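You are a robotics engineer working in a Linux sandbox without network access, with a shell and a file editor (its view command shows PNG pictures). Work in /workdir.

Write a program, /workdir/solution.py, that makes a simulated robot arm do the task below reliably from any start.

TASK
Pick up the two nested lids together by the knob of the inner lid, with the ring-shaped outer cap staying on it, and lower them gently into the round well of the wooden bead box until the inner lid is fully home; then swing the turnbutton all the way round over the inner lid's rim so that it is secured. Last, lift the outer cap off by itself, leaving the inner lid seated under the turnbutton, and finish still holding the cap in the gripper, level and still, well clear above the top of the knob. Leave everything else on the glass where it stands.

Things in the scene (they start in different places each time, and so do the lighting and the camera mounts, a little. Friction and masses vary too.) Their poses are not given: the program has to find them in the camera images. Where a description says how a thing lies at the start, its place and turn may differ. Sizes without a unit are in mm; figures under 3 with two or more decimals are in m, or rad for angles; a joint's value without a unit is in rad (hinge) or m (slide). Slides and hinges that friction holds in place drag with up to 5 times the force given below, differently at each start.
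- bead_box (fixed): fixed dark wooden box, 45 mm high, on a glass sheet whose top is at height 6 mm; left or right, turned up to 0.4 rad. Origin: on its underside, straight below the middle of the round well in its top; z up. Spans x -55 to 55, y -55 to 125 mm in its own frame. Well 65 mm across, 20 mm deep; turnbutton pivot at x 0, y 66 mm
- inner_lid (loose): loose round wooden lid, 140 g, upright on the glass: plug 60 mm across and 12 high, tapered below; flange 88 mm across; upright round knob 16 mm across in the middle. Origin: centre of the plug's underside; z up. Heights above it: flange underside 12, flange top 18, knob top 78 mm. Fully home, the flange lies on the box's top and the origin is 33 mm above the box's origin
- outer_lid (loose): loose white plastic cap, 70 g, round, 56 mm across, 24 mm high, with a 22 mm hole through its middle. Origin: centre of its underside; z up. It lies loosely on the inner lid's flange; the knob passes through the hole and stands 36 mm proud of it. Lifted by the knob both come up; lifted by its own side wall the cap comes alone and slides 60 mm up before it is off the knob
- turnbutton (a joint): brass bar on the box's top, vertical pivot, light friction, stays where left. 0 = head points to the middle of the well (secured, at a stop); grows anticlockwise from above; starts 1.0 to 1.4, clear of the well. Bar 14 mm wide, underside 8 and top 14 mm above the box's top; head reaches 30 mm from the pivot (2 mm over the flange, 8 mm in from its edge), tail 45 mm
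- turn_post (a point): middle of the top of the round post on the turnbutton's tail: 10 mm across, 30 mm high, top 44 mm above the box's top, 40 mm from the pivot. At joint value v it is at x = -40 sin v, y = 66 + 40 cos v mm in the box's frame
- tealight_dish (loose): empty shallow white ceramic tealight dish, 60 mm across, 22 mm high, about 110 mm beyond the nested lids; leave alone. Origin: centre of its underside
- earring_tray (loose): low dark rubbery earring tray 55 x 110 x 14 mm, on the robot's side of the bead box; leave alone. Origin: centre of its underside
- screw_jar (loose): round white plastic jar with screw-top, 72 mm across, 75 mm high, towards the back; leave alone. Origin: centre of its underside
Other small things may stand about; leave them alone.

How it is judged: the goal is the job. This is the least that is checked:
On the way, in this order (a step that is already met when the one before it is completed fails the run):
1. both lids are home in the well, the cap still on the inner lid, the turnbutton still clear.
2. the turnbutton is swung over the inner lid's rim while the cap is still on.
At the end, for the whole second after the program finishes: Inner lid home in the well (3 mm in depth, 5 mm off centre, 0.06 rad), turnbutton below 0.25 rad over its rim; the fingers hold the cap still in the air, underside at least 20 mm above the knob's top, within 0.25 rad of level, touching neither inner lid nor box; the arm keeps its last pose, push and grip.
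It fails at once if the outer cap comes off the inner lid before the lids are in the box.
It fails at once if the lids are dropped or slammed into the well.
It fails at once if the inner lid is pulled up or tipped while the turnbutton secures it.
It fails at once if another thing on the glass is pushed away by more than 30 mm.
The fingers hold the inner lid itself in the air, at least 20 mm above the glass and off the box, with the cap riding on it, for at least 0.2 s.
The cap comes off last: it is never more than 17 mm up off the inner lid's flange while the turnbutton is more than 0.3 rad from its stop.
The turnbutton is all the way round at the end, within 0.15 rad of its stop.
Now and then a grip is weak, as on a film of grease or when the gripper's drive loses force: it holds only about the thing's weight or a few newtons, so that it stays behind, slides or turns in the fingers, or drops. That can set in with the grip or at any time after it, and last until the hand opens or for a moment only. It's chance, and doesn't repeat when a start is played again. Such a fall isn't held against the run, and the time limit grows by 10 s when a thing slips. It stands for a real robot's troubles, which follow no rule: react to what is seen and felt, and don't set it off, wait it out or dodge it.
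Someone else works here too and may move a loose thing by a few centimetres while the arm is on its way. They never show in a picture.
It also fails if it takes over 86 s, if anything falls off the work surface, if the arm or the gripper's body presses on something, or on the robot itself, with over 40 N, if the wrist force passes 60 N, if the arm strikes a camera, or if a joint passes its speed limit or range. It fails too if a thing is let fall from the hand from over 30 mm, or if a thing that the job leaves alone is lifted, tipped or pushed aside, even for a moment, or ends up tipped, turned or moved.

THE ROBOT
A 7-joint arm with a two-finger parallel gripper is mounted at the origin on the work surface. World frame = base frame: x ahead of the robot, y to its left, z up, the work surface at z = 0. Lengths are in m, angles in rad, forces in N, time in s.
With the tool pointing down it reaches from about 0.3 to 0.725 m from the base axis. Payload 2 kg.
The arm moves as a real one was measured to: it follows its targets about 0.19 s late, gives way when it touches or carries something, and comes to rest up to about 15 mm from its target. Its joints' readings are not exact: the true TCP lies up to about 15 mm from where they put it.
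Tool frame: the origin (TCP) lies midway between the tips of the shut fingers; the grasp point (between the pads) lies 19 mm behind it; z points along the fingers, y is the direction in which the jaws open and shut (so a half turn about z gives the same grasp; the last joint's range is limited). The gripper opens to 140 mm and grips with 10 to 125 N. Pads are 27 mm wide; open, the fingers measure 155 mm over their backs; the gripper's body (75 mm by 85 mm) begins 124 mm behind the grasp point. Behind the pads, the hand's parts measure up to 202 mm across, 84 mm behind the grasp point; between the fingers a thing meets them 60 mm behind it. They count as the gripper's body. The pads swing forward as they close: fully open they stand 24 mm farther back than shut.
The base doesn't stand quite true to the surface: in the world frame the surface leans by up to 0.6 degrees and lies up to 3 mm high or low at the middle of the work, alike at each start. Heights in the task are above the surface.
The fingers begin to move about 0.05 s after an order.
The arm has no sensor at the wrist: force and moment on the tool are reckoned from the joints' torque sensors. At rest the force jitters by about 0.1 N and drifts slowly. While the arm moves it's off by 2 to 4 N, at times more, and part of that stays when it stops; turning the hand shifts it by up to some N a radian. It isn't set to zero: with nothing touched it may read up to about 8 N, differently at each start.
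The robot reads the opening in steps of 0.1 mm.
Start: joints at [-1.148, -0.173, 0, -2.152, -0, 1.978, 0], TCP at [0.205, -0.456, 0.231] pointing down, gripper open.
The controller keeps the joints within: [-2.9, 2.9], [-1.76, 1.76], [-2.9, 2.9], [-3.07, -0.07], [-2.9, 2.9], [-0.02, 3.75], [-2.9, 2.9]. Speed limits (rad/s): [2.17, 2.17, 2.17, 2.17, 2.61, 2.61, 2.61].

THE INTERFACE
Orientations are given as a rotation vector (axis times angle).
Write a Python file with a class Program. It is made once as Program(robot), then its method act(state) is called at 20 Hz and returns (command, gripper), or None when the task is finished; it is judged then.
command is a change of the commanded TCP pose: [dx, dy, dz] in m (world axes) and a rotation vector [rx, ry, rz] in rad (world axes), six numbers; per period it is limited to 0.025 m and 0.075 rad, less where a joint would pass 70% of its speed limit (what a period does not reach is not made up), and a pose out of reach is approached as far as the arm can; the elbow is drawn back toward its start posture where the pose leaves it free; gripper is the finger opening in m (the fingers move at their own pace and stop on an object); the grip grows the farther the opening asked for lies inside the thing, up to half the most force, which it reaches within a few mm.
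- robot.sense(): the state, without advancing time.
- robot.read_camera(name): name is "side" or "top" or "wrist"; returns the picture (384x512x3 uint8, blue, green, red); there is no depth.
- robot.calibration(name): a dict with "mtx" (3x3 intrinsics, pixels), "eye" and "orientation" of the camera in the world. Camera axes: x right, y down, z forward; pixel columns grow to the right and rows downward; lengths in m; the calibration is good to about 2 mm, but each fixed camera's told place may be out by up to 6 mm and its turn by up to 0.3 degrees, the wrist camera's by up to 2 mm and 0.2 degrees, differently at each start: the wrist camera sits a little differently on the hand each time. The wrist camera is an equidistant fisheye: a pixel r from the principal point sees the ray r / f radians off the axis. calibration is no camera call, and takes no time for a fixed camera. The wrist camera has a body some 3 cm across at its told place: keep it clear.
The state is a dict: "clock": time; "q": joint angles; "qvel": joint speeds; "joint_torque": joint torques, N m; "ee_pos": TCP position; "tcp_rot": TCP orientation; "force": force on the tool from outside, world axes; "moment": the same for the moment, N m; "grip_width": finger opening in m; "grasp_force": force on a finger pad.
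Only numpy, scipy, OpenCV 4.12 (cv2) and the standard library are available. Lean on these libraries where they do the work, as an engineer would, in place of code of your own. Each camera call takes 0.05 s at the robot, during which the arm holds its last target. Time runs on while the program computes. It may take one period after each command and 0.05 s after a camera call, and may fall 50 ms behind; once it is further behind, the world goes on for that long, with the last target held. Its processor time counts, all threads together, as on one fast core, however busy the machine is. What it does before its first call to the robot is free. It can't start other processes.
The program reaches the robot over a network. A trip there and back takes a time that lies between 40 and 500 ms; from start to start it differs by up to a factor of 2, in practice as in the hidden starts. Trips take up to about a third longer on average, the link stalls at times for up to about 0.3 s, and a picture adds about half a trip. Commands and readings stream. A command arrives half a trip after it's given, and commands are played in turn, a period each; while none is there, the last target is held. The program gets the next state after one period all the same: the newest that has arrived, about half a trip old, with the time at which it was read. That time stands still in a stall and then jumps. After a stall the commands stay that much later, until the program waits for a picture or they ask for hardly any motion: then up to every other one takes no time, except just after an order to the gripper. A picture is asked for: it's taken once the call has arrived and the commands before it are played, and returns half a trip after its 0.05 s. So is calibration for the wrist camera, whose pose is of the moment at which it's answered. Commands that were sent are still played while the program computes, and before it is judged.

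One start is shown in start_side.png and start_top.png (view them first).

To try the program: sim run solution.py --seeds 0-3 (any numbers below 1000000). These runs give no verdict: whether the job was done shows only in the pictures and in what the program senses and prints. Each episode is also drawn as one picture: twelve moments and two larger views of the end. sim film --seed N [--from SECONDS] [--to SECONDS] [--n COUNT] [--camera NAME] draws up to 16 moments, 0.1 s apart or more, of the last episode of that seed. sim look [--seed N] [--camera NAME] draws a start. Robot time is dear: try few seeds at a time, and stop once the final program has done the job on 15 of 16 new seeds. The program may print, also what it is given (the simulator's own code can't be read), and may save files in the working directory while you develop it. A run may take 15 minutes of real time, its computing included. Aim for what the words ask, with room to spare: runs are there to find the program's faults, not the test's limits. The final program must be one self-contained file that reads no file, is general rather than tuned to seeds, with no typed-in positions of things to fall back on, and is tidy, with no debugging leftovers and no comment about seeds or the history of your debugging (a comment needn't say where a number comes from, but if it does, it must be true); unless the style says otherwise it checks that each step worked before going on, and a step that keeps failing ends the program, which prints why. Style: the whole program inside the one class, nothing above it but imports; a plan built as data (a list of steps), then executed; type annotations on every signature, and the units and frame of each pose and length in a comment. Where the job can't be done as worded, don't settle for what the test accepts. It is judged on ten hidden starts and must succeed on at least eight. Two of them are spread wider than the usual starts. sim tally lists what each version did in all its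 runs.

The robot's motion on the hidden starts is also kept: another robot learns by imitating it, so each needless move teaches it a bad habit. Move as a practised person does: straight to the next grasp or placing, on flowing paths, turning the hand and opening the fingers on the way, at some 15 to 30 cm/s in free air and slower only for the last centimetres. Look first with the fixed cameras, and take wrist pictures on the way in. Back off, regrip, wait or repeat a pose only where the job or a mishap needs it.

View /workdir/start_side.png

View /workdir/start_top.png

```bash
cd /workdir; ls -la; sim --help; sim run --help; sim look --help; sim film --help; python3 -V; nproc; python3 -c "import matplotlib"
```

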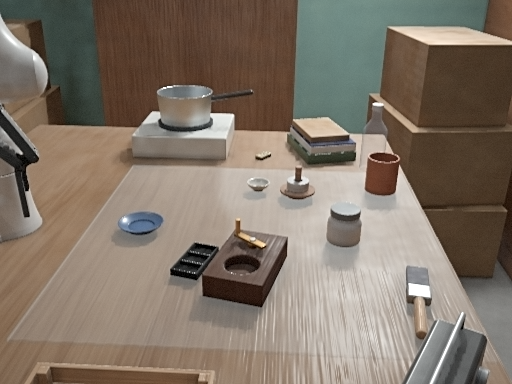

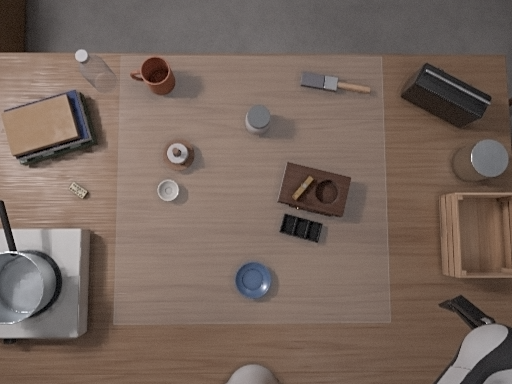

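```text
total 532
drwxr-xr-x  3 agent agent   4096 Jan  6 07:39 .
drwxr-xr-x 23 root  root    4096 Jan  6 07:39 ..
drwxr-xr-x  2 agent agent   4096 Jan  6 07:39 pics
-rw-r--r--  1 agent agent 265126 Jan  1  1970 start_side.png
-rw-r--r--  1 agent agent 264696 Jan  1  1970 start_top.png
usage: sim [-h] {run,look,film,tally} ...

positional arguments:
  {run,look,film,tally}

options:
  -h, --help            show this help message and exit
usage: sim run [-h] [--seeds SEEDS] [--film] program

positional arguments:
  program

options:
  -h, --help     show this help message and exit
  --seeds SEEDS
  --film
usage: sim look [-h] [--seed SEED] [--camera CAMERA]

options:
  -h, --help       show this help message and exit
  --seed SEED
  --camera CAMERA
usage: sim film [-h] [--seed SEED] [--from START] [--to STOP] [--n N]
                [--camera CAMERA]

options:
  -h, --help       show this help message and exit
  --seed SEED
  --from START
  --to STOP
  --n N
  --camera CAMERA
Python 3.13.15
4
Traceback (most recent call last):
  File "<string>", line 1, in <module>
    import matplotlib
ModuleNotFoundError: No module named 'matplotlib'
```

```bash
cd /workdir; ls pics; sim look --seed 1; sim look --seed 2 --camera wrist; sim tally; ls pics; python3 -c "import cv2,scipy,numpy;print(cv2.__version__,scipy.__version__,numpy.__version__)"; pip list 2>/dev/null
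```

```text
picture: /workdir/pics/look_1.png
picture: /workdir/pics/look_2.png
no runs yet
look_1.png
look_2.png
4.12.0 1.16.1 2.3.5
```

View /workdir/pics/look_1.png

View /workdir/pics/look_2.png

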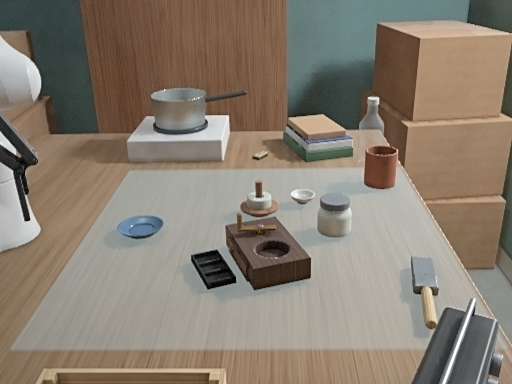

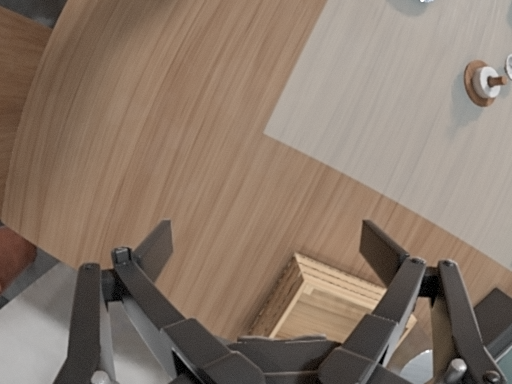

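```bash
cd /workdir; mkdir -p d dev; cat > dev/probe0.py <<'E'
import numpy as np, cv2, pickle, time, os, glob
class Program:
    def __init__(s, robot):
        s.r=robot
        out={}
        st=robot.sense(); print(st)
        for n in ['top','side','wrist']:
            im=robot.read_camera(n); c=robot.calibration(n); out[n]=(im,c); print(n,c,robot.sense()['clock'])
        out['st']=st
        k=len(glob.glob('/workdir/d/s0_*.pkl'))
        pickle.dump(out,open('/workdir/d/s0_%d.pkl'%time.time_ns(),'wb'))
    def act(s,st): return None
E
time sim run dev/probe0.py --seeds 0-1; ls d pics
```

```text
seed 0: ran (2.03 s)
  peaks (forces smoothed over 0.04 s; joint_speed as a share of its limit): {'wrist_N': 0.04, 'joint_speed': 0.0}
  printed:
    {'clock': 0.0, 'q': array([-1.14800150e+00, -1.71038326e-01,  2.50270587e-06, -2.15188457e+00,
           -5.76773236e-09,  1.97835250e+00,  2.34861242e-06]), 'qvel': array([-0.00392988, -0.00194058, -0.00357263, -0.00038081,  0.00192384,
            0.00585145,  0.00053375]), 'joint_torque': array([ -1.24056809, -27.47410055,  -1.34543709,  25.71379144,
             0.29045874,   3.08264504,   0.16985921]), 'ee_pos': array([ 0.20503001, -0.45569132,  0.22992398]), 'tcp_rot': array([-2.63696816,  1.70513595,  0.00328834]), 'force': array([ 1.78336715,  1.7420638 , -2.8104331 ]), 'moment': array([ 0.26051911, -0.16769466,  0.06072206]), 'grasp_force': 0.0, 'grip_width': 0.139955}
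    top {'mtx': array([[432.15860003,   0.        , 252.62357892],
           [  0.        , 432.15860003, 192.16075189],
           [  0.        ,   0.        ,   1.        ]]), 'eye': array([0.42922406, 0.00512054, 1.21942332]), 'orientation': array([-2.15859037,  2.17385333, -0.12794065])} 0.1583
    side {'mtx': array([[540.14910514,   0.        , 257.61277015],
           [  0.        , 540.14910514, 193.94245485],
           [  0.        ,   0.        ,   1.        ]]), 'eye': array([ 0.59476717, -1.04768362,  0.53503578]), 'orientation': array([-1.97482169, -0.0439031 ,  0.01494933])} 0.3667
    wrist {'mtx': array([[297.31863964,   0.        , 253.82938034],
           [  0.        , 297.31863964, 194.36145553],
           [  0.        ,   0.        ,   1.        ]]), 'eye': array([ 0.16454741, -0.38807429,  0.45550524]), 'orientation': array([2.847796  , 0.61048199, 0.07197946])} 0.6833
seed 1: ran (2.01 s)
  peaks (forces smoothed over 0.04 s; joint_speed as a share of its limit): {'wrist_N': 0.04, 'joint_speed': 0.0}
  printed:
    {'clock': 0.0, 'q': array([-1.14799994e+00, -1.71036898e-01,  3.29698992e-07, -2.15188612e+00,
            4.34396216e-07,  1.97835662e+00, -7.31224882e-07]), 'qvel': array([-0.00335656, -0.00048455,  0.00390748,  0.00301094,  0.00241598,
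            0.00287546,  0.00165699]), 'joint_torque': array([  0.73154204, -26.71405795,   0.64894721,  23.97258821,
             0.76219454,   2.37071377,   0.0534671 ]), 'ee_pos': array([ 0.20503016, -0.45569195,  0.22992289]), 'tcp_rot': array([-2.63697012,  1.70513287,  0.00328617]), 'force': array([-0.20625807, -2.86254709, -0.75713359]), 'moment': array([-0.01549833,  0.01046699, -0.05106892]), 'grasp_force': 0.0, 'grip_width': 0.139955}
    top {'mtx': array([[432.15860003,   0.        , 252.62357892],
           [  0.        , 432.15860003, 192.16075189],
           [  0.        ,   0.        ,   1.        ]]), 'eye': array([0.41170261, 0.01576233, 1.24043495]), 'orientation': array([-2.13748129,  2.18077097, -0.13295391])} 0.15
    side {'mtx': array([[540.14910514,   0.        , 257.61277015],
           [  0.        , 540.14910514, 193.94245485],
           [  0.        ,   0.        ,   1.        ]]), 'eye': array([ 0.5943233 , -1.03330733,  0.54940656]), 'orientation': array([-1.99039521, -0.00792391,  0.04036713])} 0.35
    wrist {'mtx': array([[297.31863964,   0.        , 253.82938034],
           [  0.        , 297.31863964, 194.36145553],
           [  0.        ,   0.        ,   1.        ]]), 'eye': array([ 0.16455031, -0.38807334,  0.4555052 ]), 'orientation': array([2.84779611, 0.61048183, 0.07197938])} 0.6583
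2 run
d:
s0_1799221257011145456.pkl
s0_1799221257933274391.pkl

pics:
look_1.png
look_2.png

real	0m3.865s
user	0m0.028s
sys	0m0.004s
```

```bash
cd /workdir; sed -i 's/; print(st)//; s/; print(n,c,robot.sense()\[.clock.\])//' dev/probe0.py; sim run dev/probe0.py --seeds 2-23 | grep -v -e peaks | tr '\n' ' '; cat > dev/common.py <<'E'
import numpy as np, cv2, pickle, glob
from scipy.spatial.transform import Rotation as R
np.set_printoptions(precision=4,suppress=True,linewidth=160)
S=[pickle.load(open(f,'rb')) for f in sorted(glob.glob('/workdir/d/s0_*.pkl'))]
def grid(ims,n):
    ims=list(ims)
    while len(ims)%n: ims.append(np.zeros_like(ims[0]))
    return np.vstack([np.hstack(ims[i:i+n]) for i in range(0,len(ims),n)])
E
cd dev; python3 -c "
from common import *
for s in S[:6]:
    st=s['st'];c=s['wrist'][1];Rt=R.from_rotvec(st['tcp_rot'])
    print(Rt.inv().apply(c['eye']-st['ee_pos']),(Rt.inv()*R.from_rotvec(c['orientation'])).as_matrix().ravel())
print(Rt.as_matrix())
for s in S: print(s['top'][1]['eye'],s['side'][1]['eye'])
cv2.imwrite('../pics/a.png',grid([s['top'][0][30:350,80:440] for s in S],6))
cv2.imwrite('../pics/b.png',grid([s['side'][0][110:370,60:460] for s in S],5))
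"
```

View /workdir/pics/a.png

View /workdir/pics/b.png

```text
seed 2: ran (2.25 s) seed 3: ran (1.91 s) seed 4: ran (2.11 s) seed 5: ran (2.01 s) seed 6: ran (1.92 s) seed 7: ran (1.89 s) seed 8: ran (1.93 s) seed 9: ran (2.11 s) seed 10: ran (1.9 s) seed 11: ran (2.09 s) seed 12: ran (2.12 s) seed 13: ran (2.25 s) seed 14: ran (2.11 s) seed 15: ran (2.02 s) seed 16: ran (1.93 s) seed 17: ran (2.26 s) seed 18: ran (2.23 s) seed 19: ran (1.97 s) seed 20: ran (1.95 s) seed 21: ran (2.18 s) seed 22: ran (2.27 s) seed 23: ran (1.97 s) 22 run [-0.0788  0.0092 -0.2254] [ 0.0004  0.9723  0.2338 -1.      0.0005 -0.0002 -0.0003 -0.2338  0.9723]
[-0.0788  0.0092 -0.2254] [ 0.0004  0.9723  0.2338 -1.      0.0005 -0.0002 -0.0003 -0.2338  0.9723]
[-0.0788  0.0092 -0.2254] [ 0.0004  0.9723  0.2338 -1.      0.0005 -0.0002 -0.0003 -0.2338  0.9723]
[-0.0788  0.0092 -0.2254] [ 0.0004  0.9723  0.2338 -1.      0.0005 -0.0002 -0.0003 -0.2338  0.9723]
[-0.0788  0.0092 -0.2254] [ 0.0004  0.9723  0.2338 -1.      0.0005 -0.0002 -0.0003 -0.2338  0.9723]
[-0.0788  0.0092 -0.2254] [ 0.0004  0.9723  0.2338 -1.      0.0005 -0.0002 -0.0003 -0.2338  0.9723]
[[ 0.4103 -0.9119 -0.001 ]
 [-0.9119 -0.4103  0.0023]
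 [-0.0025 -0.     -1.    ]]
[0.4117 0.0158 1.2404] [ 0.5943 -1.0333  0.5494]
[0.4292 0.0051 1.2194] [ 0.5948 -1.0477  0.535 ]
[0.4231 0.0327 1.2457] [ 0.5906 -1.0293  0.5711]
[0.4362 0.0159 1.2467] [ 0.5743 -1.0238  0.5356]
[0.4217 0.0276 1.2315] [ 0.5773 -1.0366  0.5549]
[0.4128 0.0027 1.2439] [ 0.6099 -1.0604  0.5641]
[0.4488 0.0016 1.234 ] [ 0.5949 -1.0471  0.5483]
[0.4085 0.0063 1.2245] [ 0.5763 -1.0519  0.5555]
[0.4221 0.0151 1.2451] [ 0.6079 -1.0311  0.5577]
[0.4437 0.0242 1.2363] [ 0.6093 -1.0459  0.5736]
[0.4485 0.0061 1.2508] [ 0.6118 -1.0287  0.574 ]
[0.4313 0.0224 1.2336] [ 0.5777 -1.0288  0.5674]
[0.4187 0.0077 1.251 ] [ 0.6015 -1.0496  0.5776]
[0.446  0.0129 1.2471] [ 0.5813 -1.0411  0.5655]
[0.4429 0.0153 1.2379] [ 0.586  -1.0508  0.553 ]
[ 0.4226 -0.0069  1.2427] [ 0.6121 -1.0589  0.5409]
[0.4191 0.0197 1.2457] [ 0.5895 -1.036   0.5651]
[0.4497 0.0275 1.2306] [ 0.59   -1.0558  0.5384]
[ 0.4324 -0.0016  1.2437] [ 0.5832 -1.0375  0.5689]
[0.4441 0.0326 1.2466] [ 0.5834 -1.0574  0.5456]
[0.4453 0.0081 1.2395] [ 0.5927 -1.0477  0.5599]
[0.4435 0.0319 1.2303] [ 0.5869 -1.0341  0.5527]
[0.4162 0.0034 1.2178] [ 0.5916 -1.0467  0.5565]
[0.4344 0.0192 1.2534] [ 0.5789 -1.0514  0.5648]
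```

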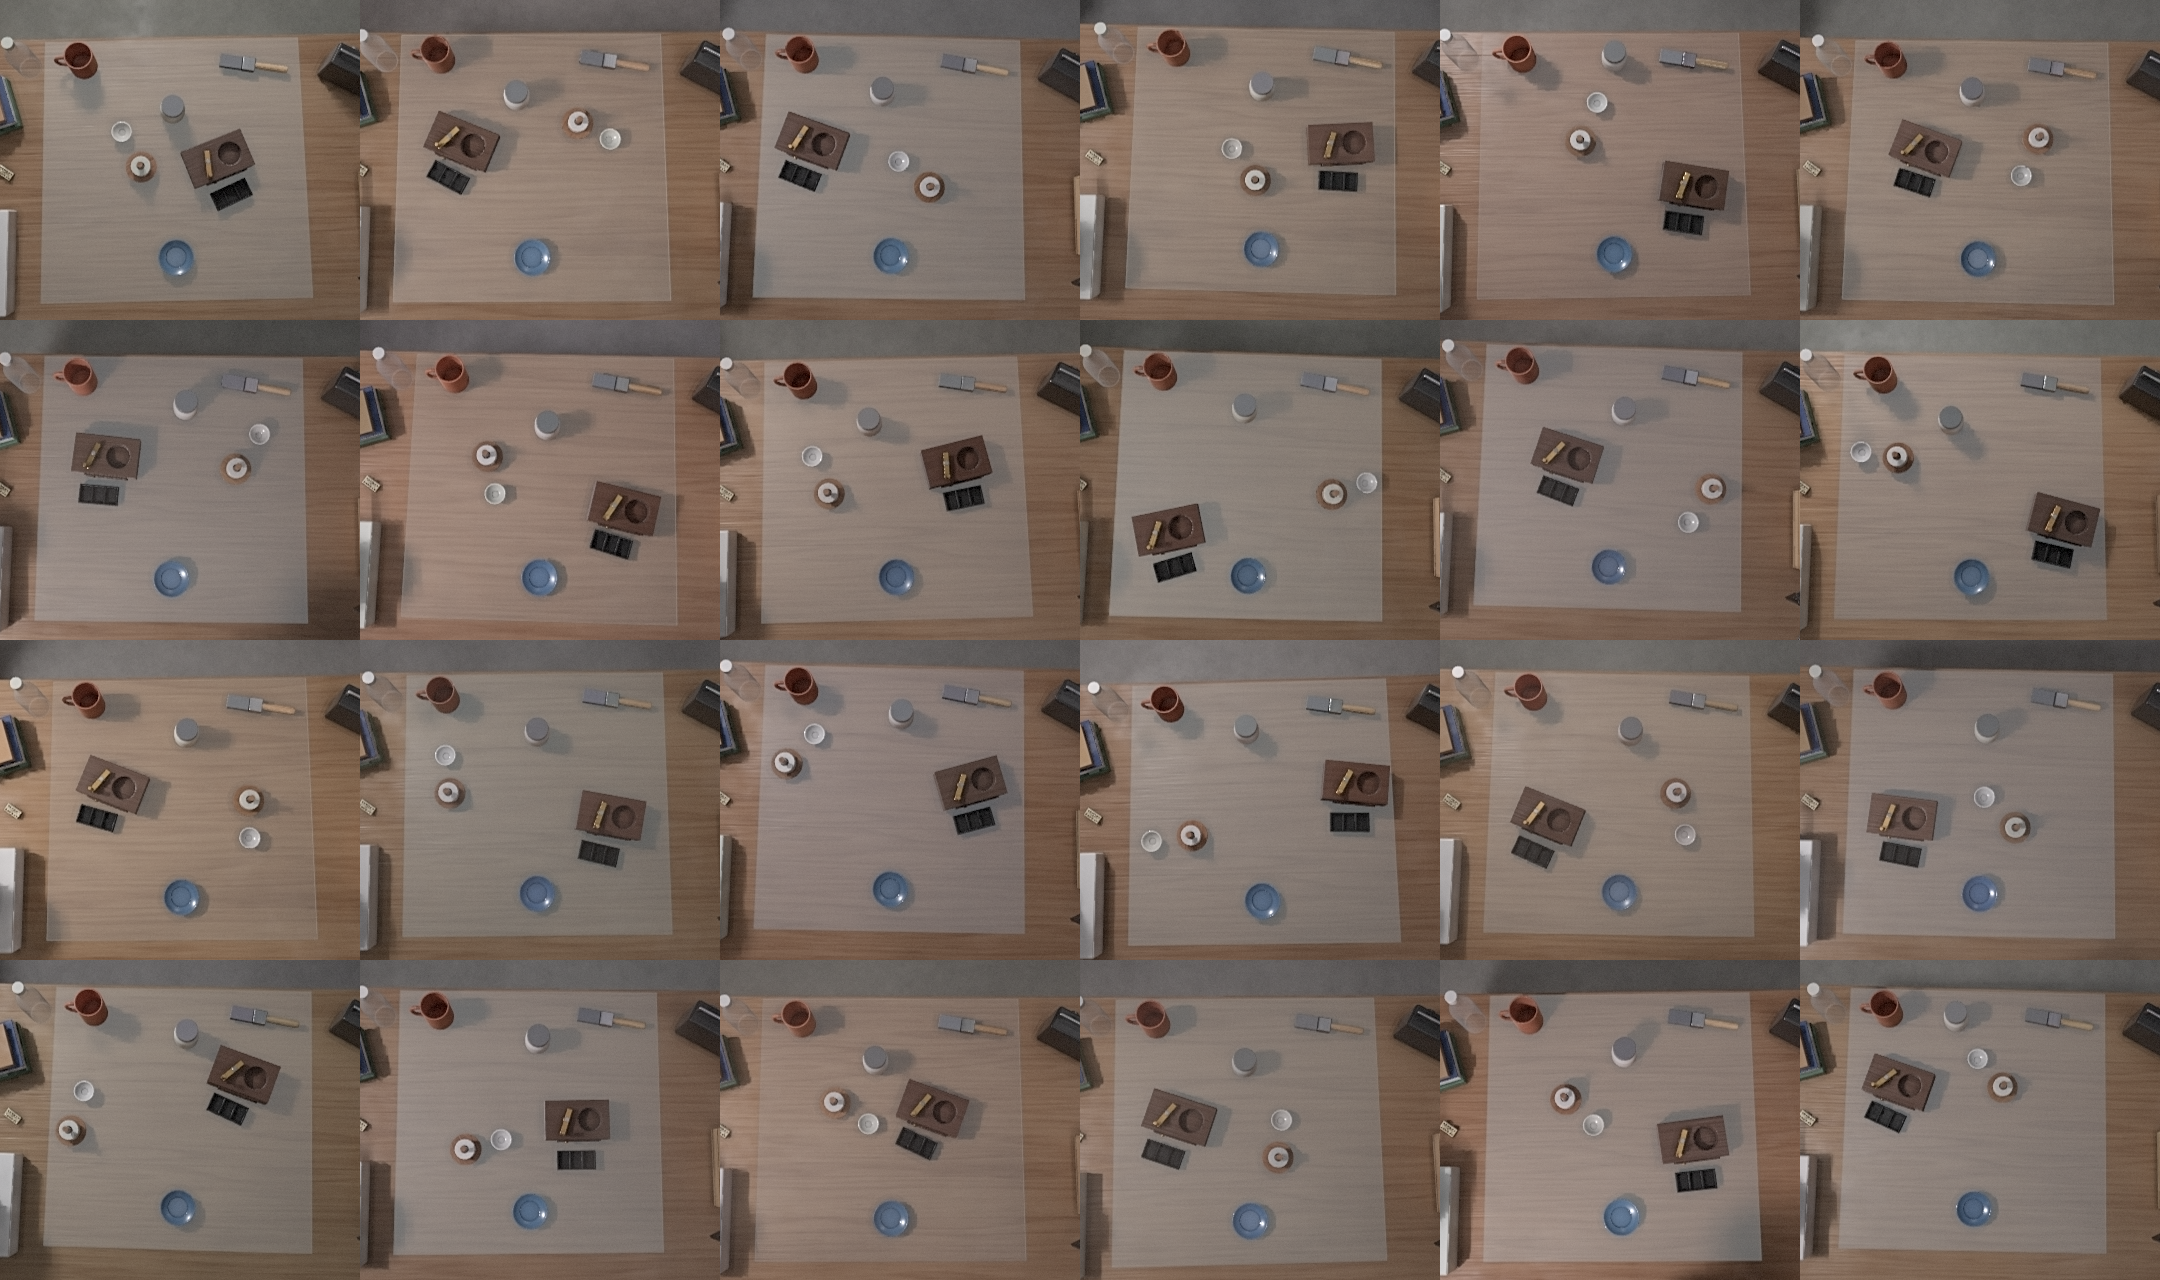

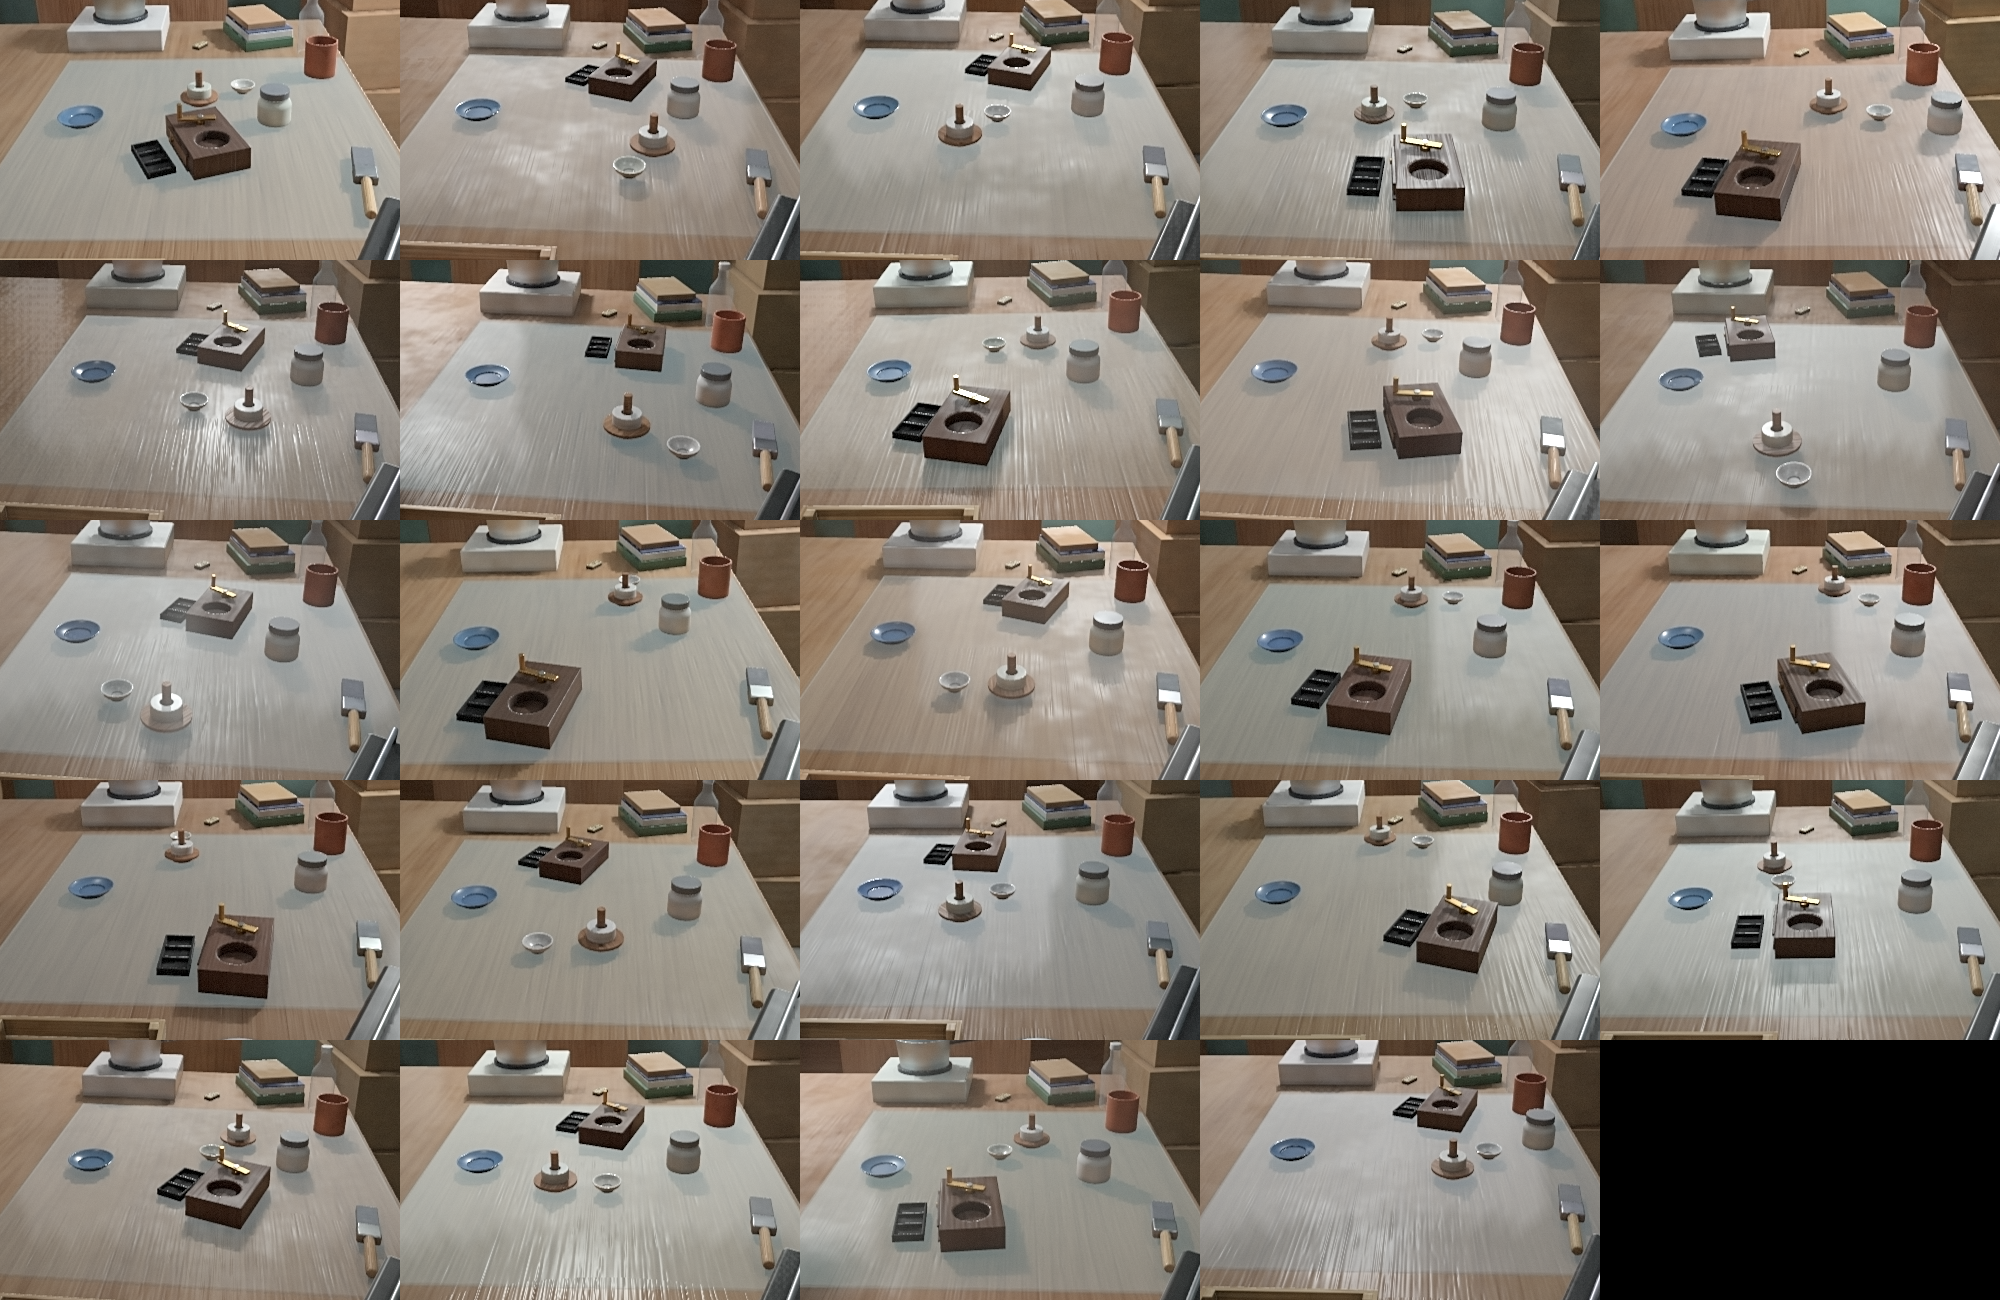

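```bash
cd /workdir/dev; cat >> common.py <<'E'
def proj(c,P,fish=False):
    p=(np.asarray(P)-c['eye'])@R.from_rotvec(c['orientation']).as_matrix();K=c['mtx']
    if fish:
        r=np.hypot(p[...,0],p[...,1]);s=np.arctan2(r,p[...,2])/r
    else: s=1/p[...,2]
    return np.stack([p[...,0]*s*K[0,0]+K[0,2],p[...,1]*s*K[1,1]+K[1,2]],-1)
def ortho(im,c,z,res=0.002):
    X,Y=np.meshgrid(np.arange(.25,.85,res),np.arange(-.5,.5,res),indexing='ij')
    uv=proj(c,np.stack([X,Y,X*0+z],-1)).astype('f')
    return cv2.remap(im,uv[...,0],uv[...,1],cv2.INTER_LINEAR)
E
python3 -c "
from common import *
o=[ortho(*S[i]['top'],0.05,0.001) for i in (0,6,9,11)]
cv2.imwrite('../pics/a.png',grid(o,2))
cv2.imwrite('../pics/b.png',cv2.resize(grid([S[i]['wrist'][0] for i in (0,6,9,11)],2),None,fx=1.5,fy=1.5))
"
```

View /workdir/pics/a.png

View /workdir/pics/b.png

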